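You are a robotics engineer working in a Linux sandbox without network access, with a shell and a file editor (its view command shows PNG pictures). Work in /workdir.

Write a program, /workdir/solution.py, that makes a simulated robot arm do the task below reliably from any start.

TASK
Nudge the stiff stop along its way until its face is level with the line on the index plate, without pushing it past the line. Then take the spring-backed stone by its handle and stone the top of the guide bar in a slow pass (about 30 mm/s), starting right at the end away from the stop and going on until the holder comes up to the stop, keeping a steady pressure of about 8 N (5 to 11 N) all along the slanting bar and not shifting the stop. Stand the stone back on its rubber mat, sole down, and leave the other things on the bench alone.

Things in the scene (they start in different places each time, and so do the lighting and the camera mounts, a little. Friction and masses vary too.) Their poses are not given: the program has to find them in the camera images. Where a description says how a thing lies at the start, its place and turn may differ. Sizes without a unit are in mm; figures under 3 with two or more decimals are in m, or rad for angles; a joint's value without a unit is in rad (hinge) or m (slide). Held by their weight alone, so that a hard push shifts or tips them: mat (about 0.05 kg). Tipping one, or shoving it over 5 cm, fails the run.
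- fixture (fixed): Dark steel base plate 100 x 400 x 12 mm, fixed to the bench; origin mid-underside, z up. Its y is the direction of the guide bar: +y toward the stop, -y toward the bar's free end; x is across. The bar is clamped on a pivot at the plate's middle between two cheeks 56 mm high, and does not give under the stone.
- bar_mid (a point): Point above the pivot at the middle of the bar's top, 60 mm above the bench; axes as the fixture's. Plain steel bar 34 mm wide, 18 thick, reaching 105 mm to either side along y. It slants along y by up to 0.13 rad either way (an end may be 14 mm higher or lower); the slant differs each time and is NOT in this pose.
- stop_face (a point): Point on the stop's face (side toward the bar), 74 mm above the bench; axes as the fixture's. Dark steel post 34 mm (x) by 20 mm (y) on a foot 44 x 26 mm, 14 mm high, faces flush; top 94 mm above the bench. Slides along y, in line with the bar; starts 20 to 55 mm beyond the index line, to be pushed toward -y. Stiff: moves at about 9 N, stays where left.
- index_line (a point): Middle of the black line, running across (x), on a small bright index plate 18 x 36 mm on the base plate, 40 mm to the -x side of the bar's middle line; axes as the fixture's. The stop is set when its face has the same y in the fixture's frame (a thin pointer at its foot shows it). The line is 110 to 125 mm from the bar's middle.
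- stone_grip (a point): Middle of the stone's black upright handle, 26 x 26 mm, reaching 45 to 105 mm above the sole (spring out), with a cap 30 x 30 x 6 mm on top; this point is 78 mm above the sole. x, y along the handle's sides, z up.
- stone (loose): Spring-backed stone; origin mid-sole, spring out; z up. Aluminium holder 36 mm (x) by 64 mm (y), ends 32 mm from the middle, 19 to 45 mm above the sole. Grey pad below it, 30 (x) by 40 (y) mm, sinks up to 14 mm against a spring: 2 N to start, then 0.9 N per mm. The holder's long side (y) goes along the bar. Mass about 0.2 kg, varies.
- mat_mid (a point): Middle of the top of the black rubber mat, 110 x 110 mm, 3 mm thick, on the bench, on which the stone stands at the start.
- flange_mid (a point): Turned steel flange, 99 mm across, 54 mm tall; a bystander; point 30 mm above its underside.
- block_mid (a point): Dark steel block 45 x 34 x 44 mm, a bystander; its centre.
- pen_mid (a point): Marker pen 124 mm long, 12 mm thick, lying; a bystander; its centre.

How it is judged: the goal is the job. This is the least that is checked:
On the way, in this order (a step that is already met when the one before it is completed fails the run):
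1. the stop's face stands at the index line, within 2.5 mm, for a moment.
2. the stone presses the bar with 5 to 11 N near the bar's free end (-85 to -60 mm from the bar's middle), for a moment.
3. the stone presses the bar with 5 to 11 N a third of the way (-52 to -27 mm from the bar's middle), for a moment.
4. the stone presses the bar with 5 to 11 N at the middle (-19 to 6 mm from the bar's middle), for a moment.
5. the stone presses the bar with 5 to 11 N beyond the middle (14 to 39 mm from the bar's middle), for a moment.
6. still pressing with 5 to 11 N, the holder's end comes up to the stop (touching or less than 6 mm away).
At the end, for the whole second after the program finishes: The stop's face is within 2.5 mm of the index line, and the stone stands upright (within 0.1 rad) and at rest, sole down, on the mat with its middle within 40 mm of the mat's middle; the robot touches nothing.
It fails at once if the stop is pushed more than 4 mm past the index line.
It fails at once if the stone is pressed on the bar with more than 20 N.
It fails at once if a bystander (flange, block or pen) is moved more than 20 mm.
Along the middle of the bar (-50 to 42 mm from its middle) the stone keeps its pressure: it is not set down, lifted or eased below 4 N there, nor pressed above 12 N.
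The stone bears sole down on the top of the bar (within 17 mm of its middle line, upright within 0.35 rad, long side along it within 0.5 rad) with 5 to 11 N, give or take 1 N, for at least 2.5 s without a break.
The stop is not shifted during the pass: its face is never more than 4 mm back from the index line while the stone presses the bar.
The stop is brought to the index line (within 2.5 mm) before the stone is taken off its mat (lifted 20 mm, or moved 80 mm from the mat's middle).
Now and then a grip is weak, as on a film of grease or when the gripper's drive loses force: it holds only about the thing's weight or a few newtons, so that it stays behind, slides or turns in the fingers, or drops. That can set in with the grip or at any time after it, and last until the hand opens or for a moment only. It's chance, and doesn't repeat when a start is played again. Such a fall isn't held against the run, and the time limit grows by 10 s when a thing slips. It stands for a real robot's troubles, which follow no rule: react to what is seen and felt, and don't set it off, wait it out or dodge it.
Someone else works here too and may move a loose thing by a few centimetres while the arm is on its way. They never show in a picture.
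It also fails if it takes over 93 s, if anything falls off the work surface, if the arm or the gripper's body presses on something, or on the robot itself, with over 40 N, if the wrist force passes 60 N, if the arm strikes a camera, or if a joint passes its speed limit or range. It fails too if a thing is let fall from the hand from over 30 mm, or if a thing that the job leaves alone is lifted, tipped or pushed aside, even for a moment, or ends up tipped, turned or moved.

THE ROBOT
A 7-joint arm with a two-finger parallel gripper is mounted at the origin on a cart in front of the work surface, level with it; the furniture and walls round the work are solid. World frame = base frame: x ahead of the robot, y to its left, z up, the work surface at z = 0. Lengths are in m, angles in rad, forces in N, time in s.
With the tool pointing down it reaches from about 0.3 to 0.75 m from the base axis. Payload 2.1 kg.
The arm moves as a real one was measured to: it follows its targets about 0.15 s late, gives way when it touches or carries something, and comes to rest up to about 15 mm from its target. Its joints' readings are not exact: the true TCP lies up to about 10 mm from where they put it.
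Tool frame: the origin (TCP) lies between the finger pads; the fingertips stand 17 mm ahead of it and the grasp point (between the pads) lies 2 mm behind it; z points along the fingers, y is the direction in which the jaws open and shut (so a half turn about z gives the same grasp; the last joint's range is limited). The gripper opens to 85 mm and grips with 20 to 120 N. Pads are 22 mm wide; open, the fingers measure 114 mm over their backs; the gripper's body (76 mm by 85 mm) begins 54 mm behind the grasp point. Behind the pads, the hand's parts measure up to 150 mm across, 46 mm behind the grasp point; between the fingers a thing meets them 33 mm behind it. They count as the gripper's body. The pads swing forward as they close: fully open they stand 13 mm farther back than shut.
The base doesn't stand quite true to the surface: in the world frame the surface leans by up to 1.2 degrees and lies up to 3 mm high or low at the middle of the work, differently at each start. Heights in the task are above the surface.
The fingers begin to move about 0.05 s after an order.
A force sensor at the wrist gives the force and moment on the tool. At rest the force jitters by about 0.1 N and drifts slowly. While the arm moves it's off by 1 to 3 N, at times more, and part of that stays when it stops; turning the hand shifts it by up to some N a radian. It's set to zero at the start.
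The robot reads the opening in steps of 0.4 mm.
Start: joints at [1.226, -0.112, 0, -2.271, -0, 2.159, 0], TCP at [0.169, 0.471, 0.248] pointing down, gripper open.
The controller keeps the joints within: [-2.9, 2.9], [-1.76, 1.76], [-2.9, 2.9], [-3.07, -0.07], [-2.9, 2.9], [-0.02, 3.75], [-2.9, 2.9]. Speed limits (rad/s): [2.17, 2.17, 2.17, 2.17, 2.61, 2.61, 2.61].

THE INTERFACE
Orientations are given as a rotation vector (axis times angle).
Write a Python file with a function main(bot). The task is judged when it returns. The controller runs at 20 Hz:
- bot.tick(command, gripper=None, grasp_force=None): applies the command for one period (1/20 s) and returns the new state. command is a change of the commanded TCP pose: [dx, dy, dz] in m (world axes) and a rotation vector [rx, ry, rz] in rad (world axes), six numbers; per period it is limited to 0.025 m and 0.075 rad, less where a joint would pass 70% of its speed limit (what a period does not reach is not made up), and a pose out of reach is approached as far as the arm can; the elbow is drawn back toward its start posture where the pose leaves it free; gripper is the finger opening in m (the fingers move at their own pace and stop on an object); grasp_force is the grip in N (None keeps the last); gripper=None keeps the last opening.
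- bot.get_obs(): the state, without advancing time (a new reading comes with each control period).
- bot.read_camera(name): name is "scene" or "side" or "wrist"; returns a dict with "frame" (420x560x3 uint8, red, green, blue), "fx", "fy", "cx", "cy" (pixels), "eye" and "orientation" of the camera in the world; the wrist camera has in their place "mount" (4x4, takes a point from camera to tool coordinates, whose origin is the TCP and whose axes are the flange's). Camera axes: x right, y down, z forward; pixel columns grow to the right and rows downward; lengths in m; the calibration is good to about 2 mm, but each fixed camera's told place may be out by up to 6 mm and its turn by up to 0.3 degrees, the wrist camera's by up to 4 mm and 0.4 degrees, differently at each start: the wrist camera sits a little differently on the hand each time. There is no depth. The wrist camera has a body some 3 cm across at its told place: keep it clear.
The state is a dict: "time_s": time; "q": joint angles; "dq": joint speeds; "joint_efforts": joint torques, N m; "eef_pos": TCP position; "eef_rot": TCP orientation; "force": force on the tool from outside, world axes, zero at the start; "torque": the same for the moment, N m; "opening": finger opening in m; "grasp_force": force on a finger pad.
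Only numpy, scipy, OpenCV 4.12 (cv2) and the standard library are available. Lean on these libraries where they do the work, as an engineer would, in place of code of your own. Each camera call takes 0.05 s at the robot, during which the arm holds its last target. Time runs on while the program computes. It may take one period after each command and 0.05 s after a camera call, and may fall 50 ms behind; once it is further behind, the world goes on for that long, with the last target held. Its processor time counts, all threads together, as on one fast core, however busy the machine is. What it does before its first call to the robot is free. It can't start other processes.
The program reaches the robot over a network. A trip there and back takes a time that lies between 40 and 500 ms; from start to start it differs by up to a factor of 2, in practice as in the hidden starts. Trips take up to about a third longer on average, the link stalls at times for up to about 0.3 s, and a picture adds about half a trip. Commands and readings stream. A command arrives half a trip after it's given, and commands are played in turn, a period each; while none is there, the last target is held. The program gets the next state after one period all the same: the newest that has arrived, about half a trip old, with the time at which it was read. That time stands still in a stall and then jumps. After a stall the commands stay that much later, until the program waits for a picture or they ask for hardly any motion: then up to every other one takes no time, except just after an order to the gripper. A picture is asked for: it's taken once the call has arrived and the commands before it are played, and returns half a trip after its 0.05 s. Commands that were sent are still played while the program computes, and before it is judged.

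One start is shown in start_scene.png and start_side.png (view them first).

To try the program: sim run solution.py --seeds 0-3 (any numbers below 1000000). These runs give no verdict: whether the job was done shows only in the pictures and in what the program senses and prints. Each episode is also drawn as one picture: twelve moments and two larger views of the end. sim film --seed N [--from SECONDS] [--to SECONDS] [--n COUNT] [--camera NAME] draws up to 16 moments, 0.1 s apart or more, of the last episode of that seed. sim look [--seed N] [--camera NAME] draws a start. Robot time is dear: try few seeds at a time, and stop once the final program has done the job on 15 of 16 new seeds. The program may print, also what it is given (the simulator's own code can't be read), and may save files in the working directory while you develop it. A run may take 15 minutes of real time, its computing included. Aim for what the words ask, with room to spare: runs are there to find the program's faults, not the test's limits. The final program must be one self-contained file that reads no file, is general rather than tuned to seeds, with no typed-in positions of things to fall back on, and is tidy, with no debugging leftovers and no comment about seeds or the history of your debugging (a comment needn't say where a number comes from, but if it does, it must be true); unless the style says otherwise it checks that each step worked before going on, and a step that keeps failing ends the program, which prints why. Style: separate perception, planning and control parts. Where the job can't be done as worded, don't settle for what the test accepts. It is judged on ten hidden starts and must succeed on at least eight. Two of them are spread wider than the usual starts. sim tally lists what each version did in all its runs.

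View /workdir/start_scene.png

View /workdir/start_side.png

```bash
cd /workdir; ls -la; sim --help; sim run --help; sim look --help; sim film --help; nproc; python3 -c "import numpy, scipy, cv2; print(numpy.__version__, scipy.__version__, cv2.__version__)"
```

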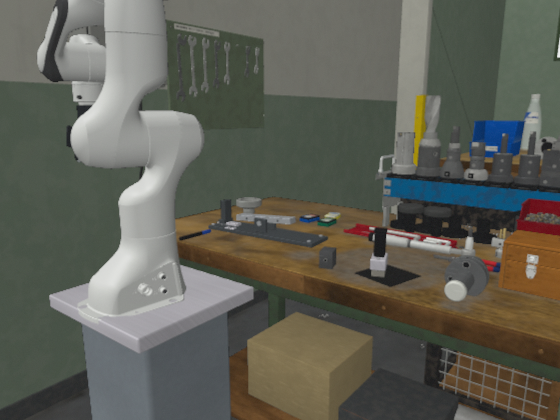

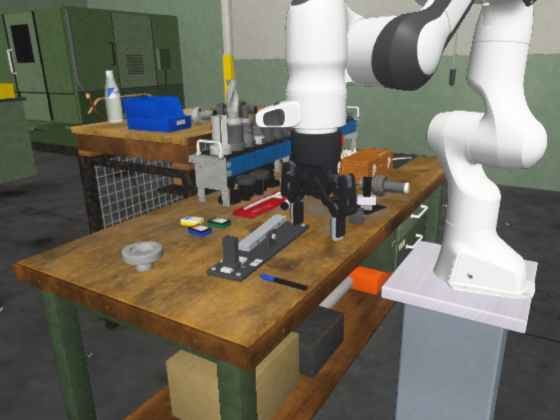

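```text
total 608
drwxr-xr-x  3 agent agent   4096 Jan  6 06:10 .
drwxr-xr-x 23 root  root    4096 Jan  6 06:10 ..
drwxr-xr-x  2 agent agent   4096 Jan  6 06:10 pics
-rw-r--r--  1 agent agent 295600 Jan  1  1970 start_scene.png
-rw-r--r--  1 agent agent 309268 Jan  1  1970 start_side.png
usage: sim [-h] {run,look,film,tally} ...

positional arguments:
  {run,look,film,tally}

options:
  -h, --help            show this help message and exit
usage: sim run [-h] [--seeds SEEDS] [--film] program

positional arguments:
  program

options:
  -h, --help     show this help message and exit
  --seeds SEEDS
  --film
usage: sim look [-h] [--seed SEED] [--camera CAMERA]

options:
  -h, --help       show this help message and exit
  --seed SEED
  --camera CAMERA
usage: sim film [-h] [--seed SEED] [--from START] [--to STOP] [--n N]
                [--camera CAMERA]

options:
  -h, --help       show this help message and exit
  --seed SEED
  --from START
  --to STOP
  --n N
  --camera CAMERA
4
2.3.5 1.16.1 4.12.0
```

```bash
cd /workdir; for s in 0 1 2; do sim look --seed $s; done; sim look --seed 0 --camera wrist; ls pics; sim tally
```

```text
picture: /workdir/pics/look_1.png
picture: /workdir/pics/look_2.png
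picture: /workdir/pics/look_3.png
picture: /workdir/pics/look_4.png
look_1.png
look_2.png
look_3.png
look_4.png
no runs yet
```

View /workdir/pics/look_1.png

View /workdir/pics/look_2.png

View /workdir/pics/look_3.png

View /workdir/pics/look_4.png

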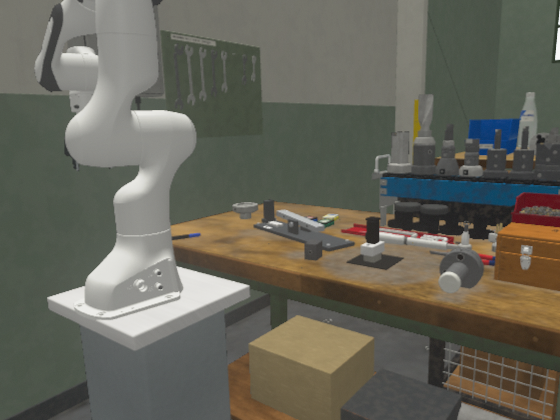

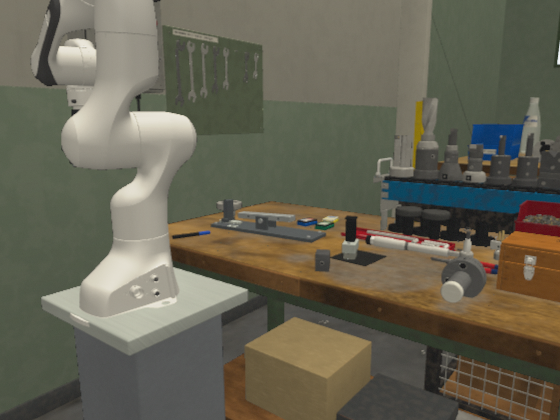

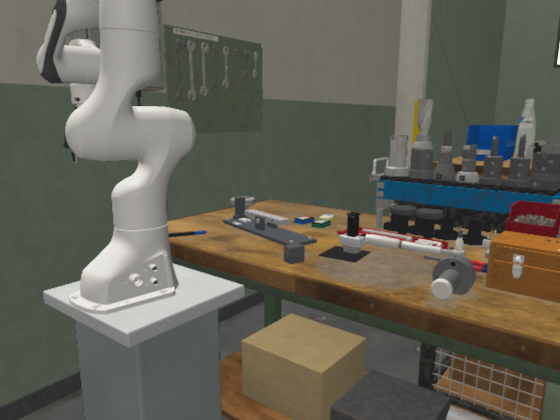

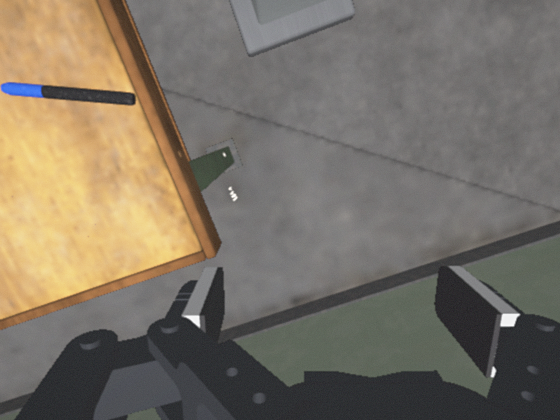

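```bash
cd /workdir; mkdir -p dev data; cat > dev/explore.py <<'E'
import numpy as np, pickle, time, cv2
from scipy.spatial.transform import Rotation as R
def main(bot):
    np.set_printoptions(precision=4,suppress=True)
    o=bot.get_obs(); print(o)
    log=[];shots=[]
    for n in ('scene','side','wrist'):
        c=bot.read_camera(n); print(n,{k:v for k,v in c.items() if k!='frame'}); shots.append((n,c,bot.get_obs()))
    print(bot.get_obs()['time_s'])
    p=np.array(o['eef_pos']); r=R.from_rotvec(o['eef_rot']); print(r.as_matrix())
    def go(pt,yaw,T):
        nonlocal p,r
        rt=R.from_euler('z',yaw)*R.from_rotvec([np.pi,0,0])
        d=np.array(pt)-p; w=(rt*r.inv()).as_rotvec(); n=int(T*20); s0=0
        for i in range(1,n+1):
            u=i/n; s=u*u*(3-2*u)
            ob=bot.tick(np.r_[d*(s-s0),w*(s-s0)]); s0=s; log.append((p+d*s,ob))
        p=np.array(pt,float); r=rt
        for i in range(14):
            ob=bot.tick(np.zeros(6)); log.append((p.copy(),ob))
        c=bot.read_camera('wrist'); ob=bot.get_obs(); shots.append(('wrist',c,ob))
        print(ob['time_s'],p,ob['eef_pos']-p,(R.from_rotvec(ob['eef_rot'])*r.inv()).as_rotvec(),ob['force'],ob['q'])
    y0=np.arctan2(r.as_matrix()[1,0],r.as_matrix()[0,0]);print('yaw',y0)
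    go([0.42,0.2,0.33],0,2.5)
    go([0.42,-0.15,0.33],0,2)
    for n in ('scene','side'):
        c=bot.read_camera(n); shots.append((n,c,bot.get_obs()))
    go([0.45,0.2,0.2],0,2)
    go([0.45,0.2,0.2],np.pi/2,2)
    pickle.dump((shots,log),open('data/ex_%d.pkl'%int(time.time()*10%1e7),'wb'))
E
sim run dev/explore.py --seeds 0; ls data pics
```

```text
seed 0: ran (13.65 s)
  peaks (forces smoothed over 0.04 s; joint_speed as a share of its limit): {'wrist_N': 1.03, 'joint_speed': 0.45}
  printed:
    {'time_s': 0.0, 'q': array([ 1.226 , -0.108 ,  0.    , -2.2702, -0.    ,  2.1592,  0.    ]), 'dq': array([-0.0021, -0.0013, -0.0016, -0.0001,  0.0011,  0.0036,  0.0003]), 'joint_efforts': array([ -0.136 , -27.2824,  -0.2148,  22.7519,   0.5704,   2.5126,
            -0.0065]), 'eef_pos': array([0.169 , 0.4705, 0.2468]), 'eef_rot': array([ 2.5682,  1.8064, -0.0039]), 'force': array([0., 0., 0.]), 'torque': array([-0.0018, -0.0012, -0.0028]), 'grasp_force': 0.0, 'opening': 0.085323}
    scene {'fx': 447.95518358568205, 'fy': 447.95518358568205, 'cx': 286.87401827562593, 'cy': 216.8422641755119, 'eye': array([-0.5493, -0.8193,  0.3482]), 'orientation': array([-1.6112,  0.8311, -0.6244])}
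    side {'fx': 456.1491612707785, 'fy': 456.1491612707785, 'cx': 282.37398293596743, 'cy': 213.28841343698767, 'eye': array([-0.1751,  1.0611,  0.522 ]), 'orientation': array([-0.6332,  2.2324, -1.5686])}
    wrist {'fx': 351.2612345846261, 'fy': 351.2612345846261, 'cx': 277.3950154158766, 'cy': 207.54400400725228, 'mount': array([[ 0.0001,  0.966 ,  0.2587, -0.0667],
           [-1.    ,  0.0002, -0.0003,  0.0193],
           [-0.0003, -0.2587,  0.966 , -0.1262],
           [ 0.    ,  0.    ,  0.    ,  1.    ]])}
    0.325
    [[ 0.338   0.9411 -0.001 ]
     [ 0.9411 -0.338  -0.0029]
     [-0.003   0.     -1.    ]]
    yaw 1.2259917103094342
    3.65 [0.42 0.2  0.33] [ 0.0019  0.0003 -0.0017] [ 0.0099 -0.0241  0.0192] [ 3.524  -3.7185 -0.2247] [ 0.6329 -0.304  -0.1723 -2.2603 -0.0581  1.9858  0.4712]
    6.4667 [ 0.42 -0.15  0.33] [-0.0039 -0.0001 -0.0007] [-0.0077  0.0004 -0.013 ] [ 3.8381 -3.819  -0.2354] [ 0.0167 -0.3789 -0.3206 -2.306  -0.1336  1.9434 -0.2209]
    9.5083 [0.45 0.2  0.2 ] [-0.0043 -0.0021 -0.0004] [0.0002 0.0102 0.0176] [ 3.6151 -4.0011 -0.2772] [ 0.2548 -0.0757  0.1606 -2.3635  0.0215  2.2794  0.3833]
    12.3333 [0.45 0.2  0.2 ] [-0.0051  0.      0.    ] [ 0.0086  0.0131 -0.0226] [-1.3133  0.2478 -0.0048] [ 0.3774 -0.0757  0.0398 -2.3635  0.0215  2.2794 -1.1452]
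seed 0 drawn, picture: /workdir/pics/film_1_0.png
1 run
data:
ex_2159570.pkl

pics:
film_1_0.png
look_1.png
look_2.png
look_3.png
look_4.png
```

```bash
cd /workdir; cat > dev/dump.py <<'E'
import pickle,sys,cv2,numpy as np
shots,log=pickle.load(open(sys.argv[1],'rb'))
ims=[c['frame'][:,:,::-1] for n,c,o in shots[3:]]
while len(ims)%3: ims.append(ims[0]*0)
cv2.imwrite('pics/d.png',np.vstack([np.hstack(ims[i:i+3]) for i in range(0,len(ims),3)]))
E
python3 dev/dump.py data/ex_*.pkl
```

View /workdir/pics/d.png

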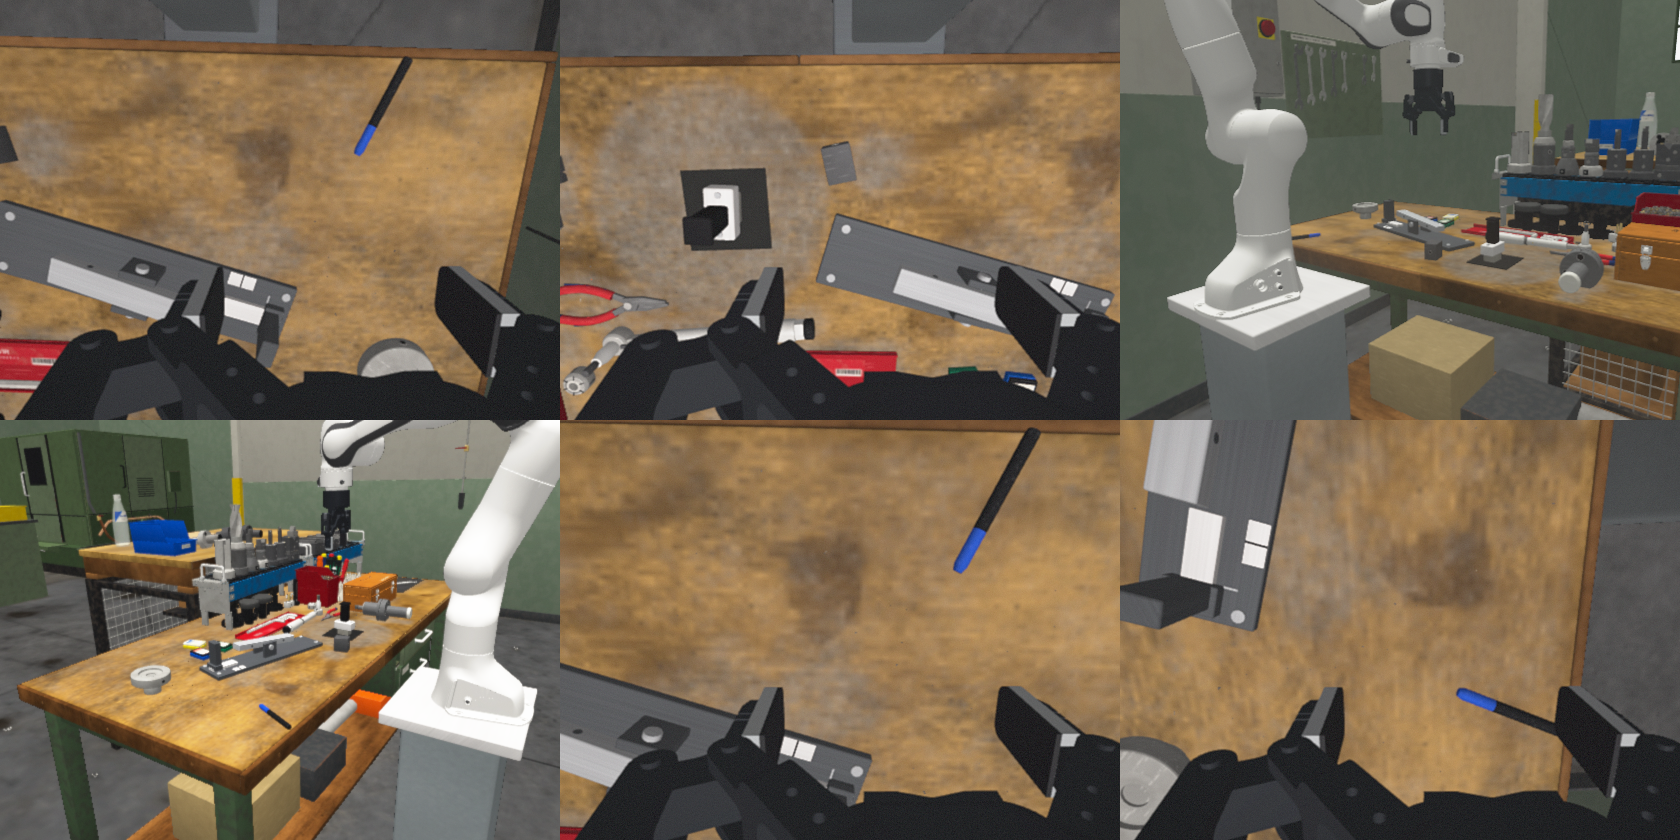

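```bash
cd /workdir; python3 -c "import matplotlib; print(matplotlib.__version__)"; cat > dev/plot.py <<'E'
import numpy as np, cv2
def plot(panels,path,w=1500,h=220):
    cols=[(0,0,220),(0,150,0),(220,0,0),(0,0,0),(200,0,200),(0,160,200),(150,150,0)]
    out=[]
    for title,t,Y in panels:
        Y=np.asarray(Y,float).reshape(len(t),-1); t=np.asarray(t)
        im=np.full((h,w,3),255,np.uint8); lo,hi=np.nanmin(Y),np.nanmax(Y); hi=max(hi,lo+1e-6)
        X=lambda v:60+(v-t[0])/(t[-1]-t[0])*(w-70); Z=lambda v:h-18-(v-lo)/(hi-lo)*(h-36)
        def ticks(a,b,n):
            s=10**np.floor(np.log10((b-a)/n)); s*=[k for k in (1,2,5,10) if (b-a)/(s*k)<=n*1.3][0]; return np.arange(np.ceil(a/s)*s,b,s)
        for v in ticks(lo,hi,7):
            cv2.line(im,(60,int(Z(v))),(w,int(Z(v))),(220,220,220)); cv2.putText(im,'%.4g'%(round(v,9)),(2,int(Z(v))+4),0,.4,(0,0,0))
        for v in ticks(t[0],t[-1],20):
            cv2.line(im,(int(X(v)),0),(int(X(v)),h-15),(220,220,220)); cv2.putText(im,'%.4g'%v,(int(X(v))-8,h-3),0,.4,(0,0,0))
        for k in range(Y.shape[1]):
            m=np.isfinite(Y[:,k]); cv2.polylines(im,[(np.c_[X(t[m]),Z(Y[m,k])]*16).astype(np.int32)],False,cols[k%7],1,cv2.LINE_AA,4)
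        cv2.putText(im,title,(70,13),0,.5,(0,0,0)); out.append(im)
    cv2.imwrite(path,np.vstack(out))
E
cat > dev/p1.py <<'E'
import pickle,sys,numpy as np,cv2
from plot import plot
shots,log=pickle.load(open(sys.argv[1],'rb'))
t=[o['time_s'] for p,o in log]; g=lambda k:np.array([o[k] for p,o in log]); P=np.array([p for p,o in log])
plot([('pos',t,g('eef_pos')),('err mm',t,1e3*(g('eef_pos')-P)),('force',t,g('force')),('torque',t,g('torque')),('dq',t,g('dq'))],'pics/p.png')
print(np.round(np.diff(t),3)[:80])
cv2.imwrite('pics/d.png',np.vstack([cv2.resize(shots[-1][1]['frame'][:240,:240,::-1],None,fx=4,fy=4,interpolation=cv2.INTER_CUBIC)]))
E
python3 dev/p1.py data/ex_*.pkl
```

View /workdir/pics/p.png

View /workdir/pics/d.png

```text
[0.05  0.05  0.05  0.05  0.05  0.05  0.05  0.042 0.058 0.05  0.05  0.05
 0.05  0.05  0.05  0.05  0.05  0.05  0.05  0.05  0.05  0.05  0.05  0.042
 0.058 0.05  0.05  0.05  0.042 0.058 0.05  0.05  0.05  0.05  0.05  0.05
 0.05  0.05  0.05  0.05  0.042 0.058 0.05  0.05  0.05  0.05  0.05  0.05
 0.05  0.05  0.05  0.042 0.058 0.05  0.05  0.05  0.05  0.05  0.05  0.042
 0.058 0.05  0.042 0.175 0.05  0.042 0.058 0.05  0.05  0.05  0.05  0.05
 0.05  0.05  0.042 0.058 0.05  0.042 0.058 0.05 ]
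Traceback (most recent call last):
  File "<string>", line 1, in <module>
    import matplotlib; print(matplotlib.__version__)
    ^^^^^^^^^^^^^^^^^
ModuleNotFoundError: No module named 'matplotlib'
```

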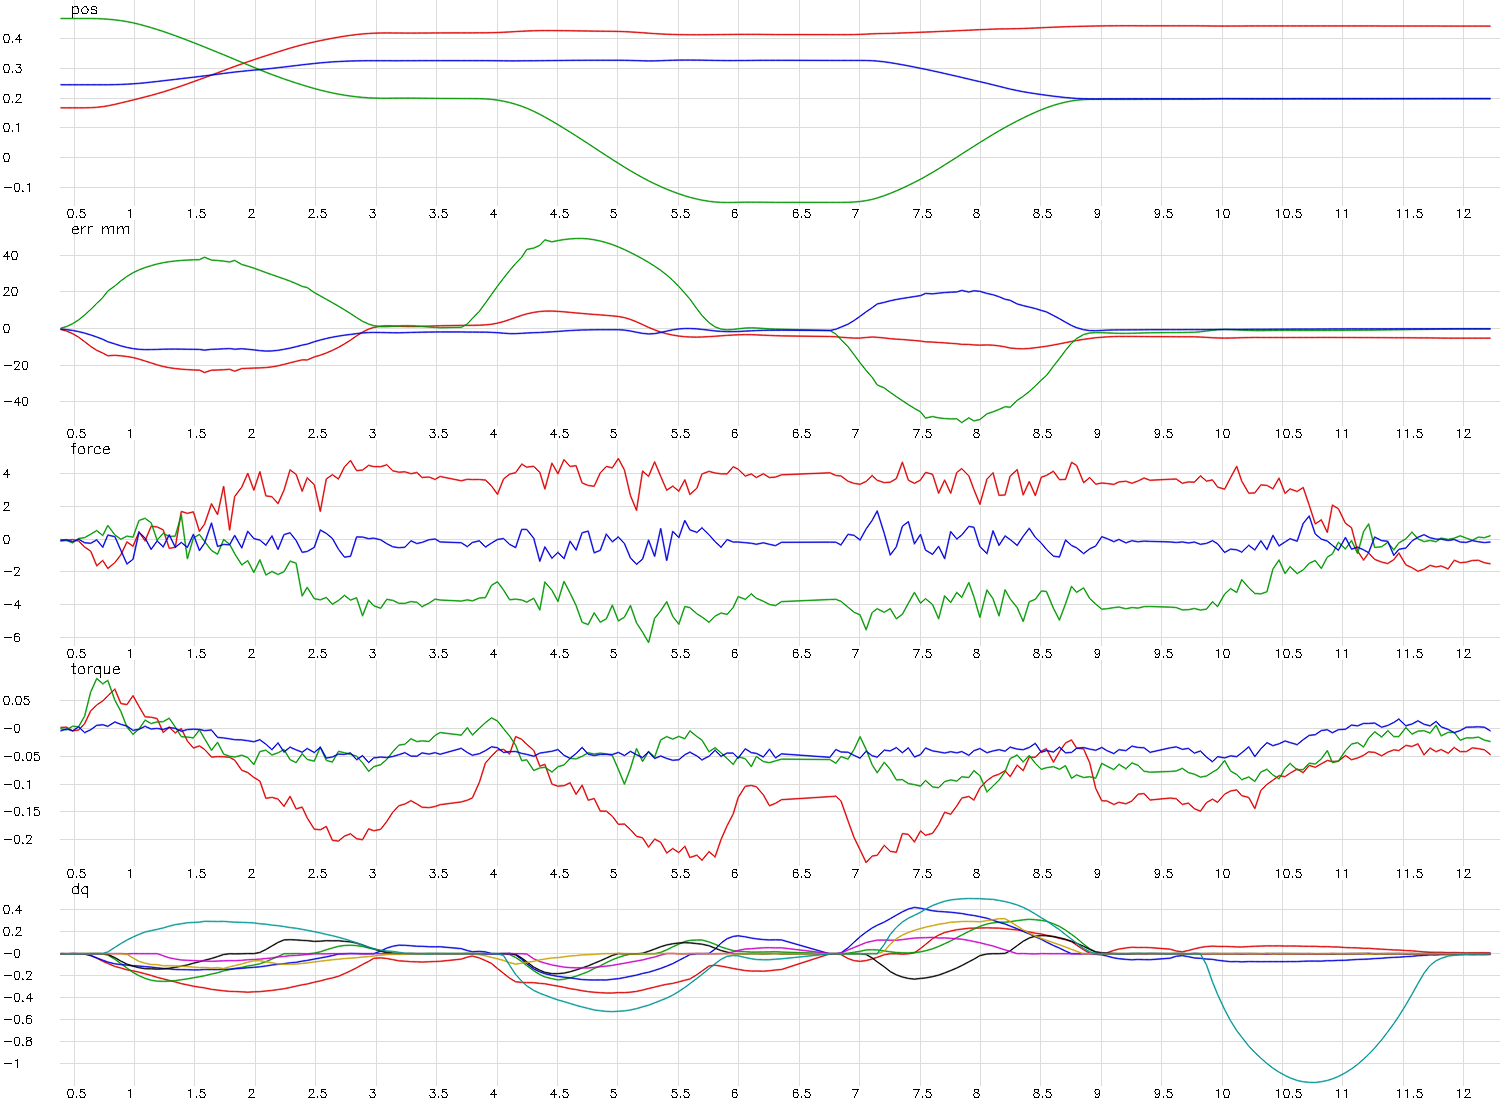

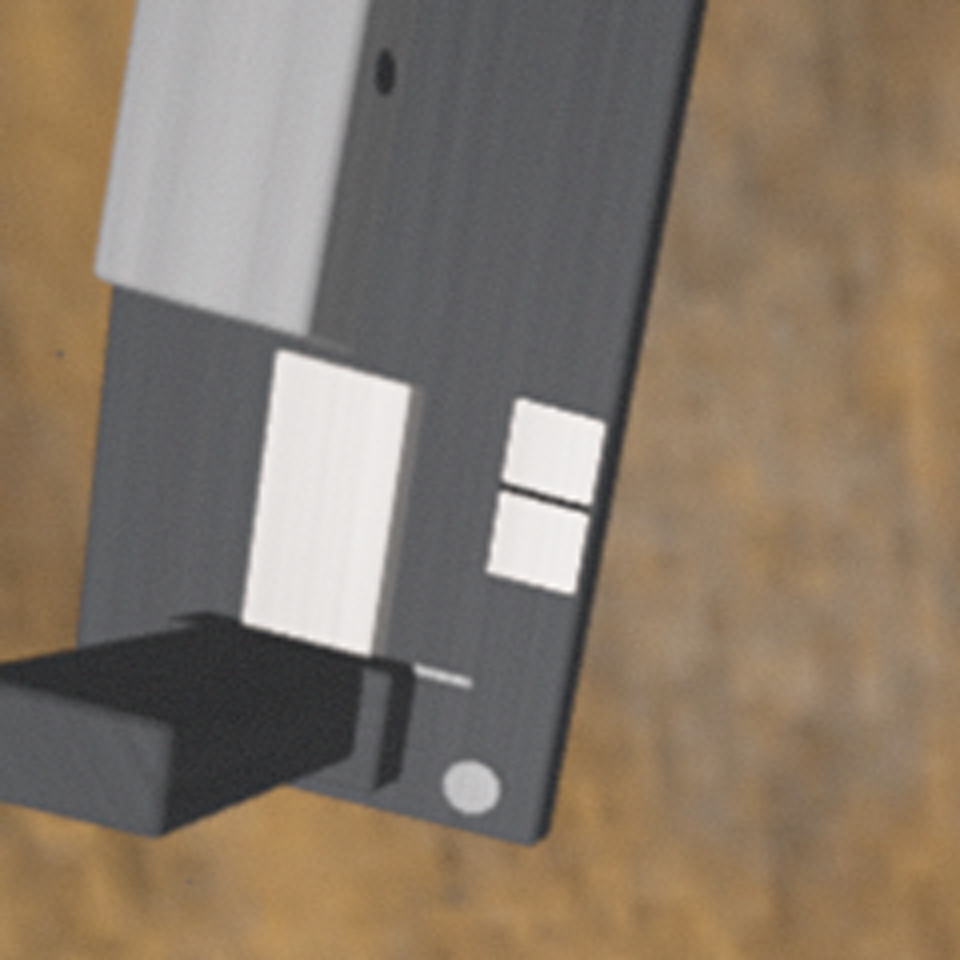

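```bash
cd /workdir; cat > dev/explore2.py <<'E'
import numpy as np, pickle, time, cv2, os
from scipy.spatial.transform import Rotation as R
def main(bot):
    o=bot.get_obs(); log=[];shots=[]
    p=np.array(o['eef_pos']); r=R.from_rotvec(o['eef_rot'])
    def go(pt,yaw,T,g=None):
        nonlocal p,r
        rt=R.from_euler('z',yaw)*R.from_rotvec([np.pi,0,0])
        d=np.array(pt)-p; w=(rt*r.inv()).as_rotvec(); n=int(T*20); s0=0
        for i in range(1,n+1):
            u=i/n; s=u*u*(3-2*u)
            ob=bot.tick(np.r_[d*(s-s0),w*(s-s0)],g); s0=s; log.append((p+d*s,ob))
        p=np.array(pt,float); r=rt
        for i in range(10):
            ob=bot.tick(np.zeros(6)); log.append((p.copy(),ob))
        t=ob['time_s']; c=bot.read_camera('wrist'); ob=bot.get_obs(); shots.append(('wrist',c,ob))
        print('%.3f'%(ob['time_s']-t),end=' ')
    go([0.53,0.10,0.35],0,2.2)
    go([0.53,-0.20,0.33],0,1.4)
    go([0.50,0.05,0.22],0,1.4,0.0)
    pickle.dump((shots,log),open('data/sv_%d.pkl'%int(time.time()*100%1e8),'wb'))
E
sim run dev/explore2.py --seeds 0-5; python3 - <<'E'
import pickle,glob,cv2,numpy as np
rows=[]
for f in sorted(glob.glob('/workdir/data/sv_*')):
    s,l=pickle.load(open(f,'rb')); rows.append(np.hstack([c['frame'][:330,:,::-1] for n,c,o in s])); print(f,s[0][1]['fx'],s[0][1]['cx'],s[0][1]['cy'],s[0][1]['mount'][:3,3])
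cv2.imwrite('/workdir/pics/d.png',np.vstack(rows))
E
```

View /workdir/pics/d.png

```text
seed 0: ran (8.15 s)
  peaks (forces smoothed over 0.04 s; joint_speed as a share of its limit): {'wrist_N': 1.5, 'joint_speed': 0.23}
  printed:
    0.117 0.117 0.117 
seed 1: ran (8.15 s)
  peaks (forces smoothed over 0.04 s; joint_speed as a share of its limit): {'wrist_N': 1.5, 'joint_speed': 0.23}
  printed:
    0.117 0.117 0.117 
seed 2: ran (8.23 s)
  peaks (forces smoothed over 0.04 s; joint_speed as a share of its limit): {'wrist_N': 1.49, 'joint_speed': 0.23}
  printed:
    0.142 0.150 0.142 
seed 3: ran (8.15 s)
  peaks (forces smoothed over 0.04 s; joint_speed as a share of its limit): {'wrist_N': 1.51, 'joint_speed': 0.23}
  printed:
    0.117 0.117 0.117 
seed 4: ran (8.38 s)
  peaks (forces smoothed over 0.04 s; joint_speed as a share of its limit): {'wrist_N': 2.52, 'joint_speed': 0.23}
  printed:
    0.125 0.333 0.125 
seed 5: ran (8.22 s)
  peaks (forces smoothed over 0.04 s; joint_speed as a share of its limit): {'wrist_N': 2.3, 'joint_speed': 0.23}
  printed:
    0.125 0.175 0.117 
seed 0 drawn, picture: /workdir/pics/film_7_0.png
seed 1 drawn, picture: /workdir/pics/film_7_1.png
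seed 2 drawn, picture: /workdir/pics/film_7_2.png
seed 3 drawn, picture: /workdir/pics/film_7_3.png
seed 4 drawn, picture: /workdir/pics/film_7_4.png
seed 5 drawn, picture: /workdir/pics/film_7_5.png
6 run
/workdir/data/sv_21611931.pkl 351.2612345846261 277.3950154158766 207.54400400725228 [-0.06669421  0.01931326 -0.12621746]
/workdir/data/sv_21612155.pkl 351.2612345846261 277.3950154158766 207.54400400725228 [-0.06669394  0.01931073 -0.12621629]
/workdir/data/sv_21612205.pkl 351.2612345846261 277.3950154158766 207.54400400725228 [-0.06669456  0.01931362 -0.12621708]
/workdir/data/sv_21612321.pkl 351.2612345846261 277.3950154158766 207.54400400725228 [-0.06669705  0.01931324 -0.12621231]
/workdir/data/sv_21615306.pkl 351.2612345846261 277.3950154158766 207.54400400725228 [-0.06669304  0.01930864 -0.12621652]
/workdir/data/sv_21615794.pkl 351.2612345846261 277.3950154158766 207.54400400725228 [-0.06669719  0.01931511 -0.12621328]
```

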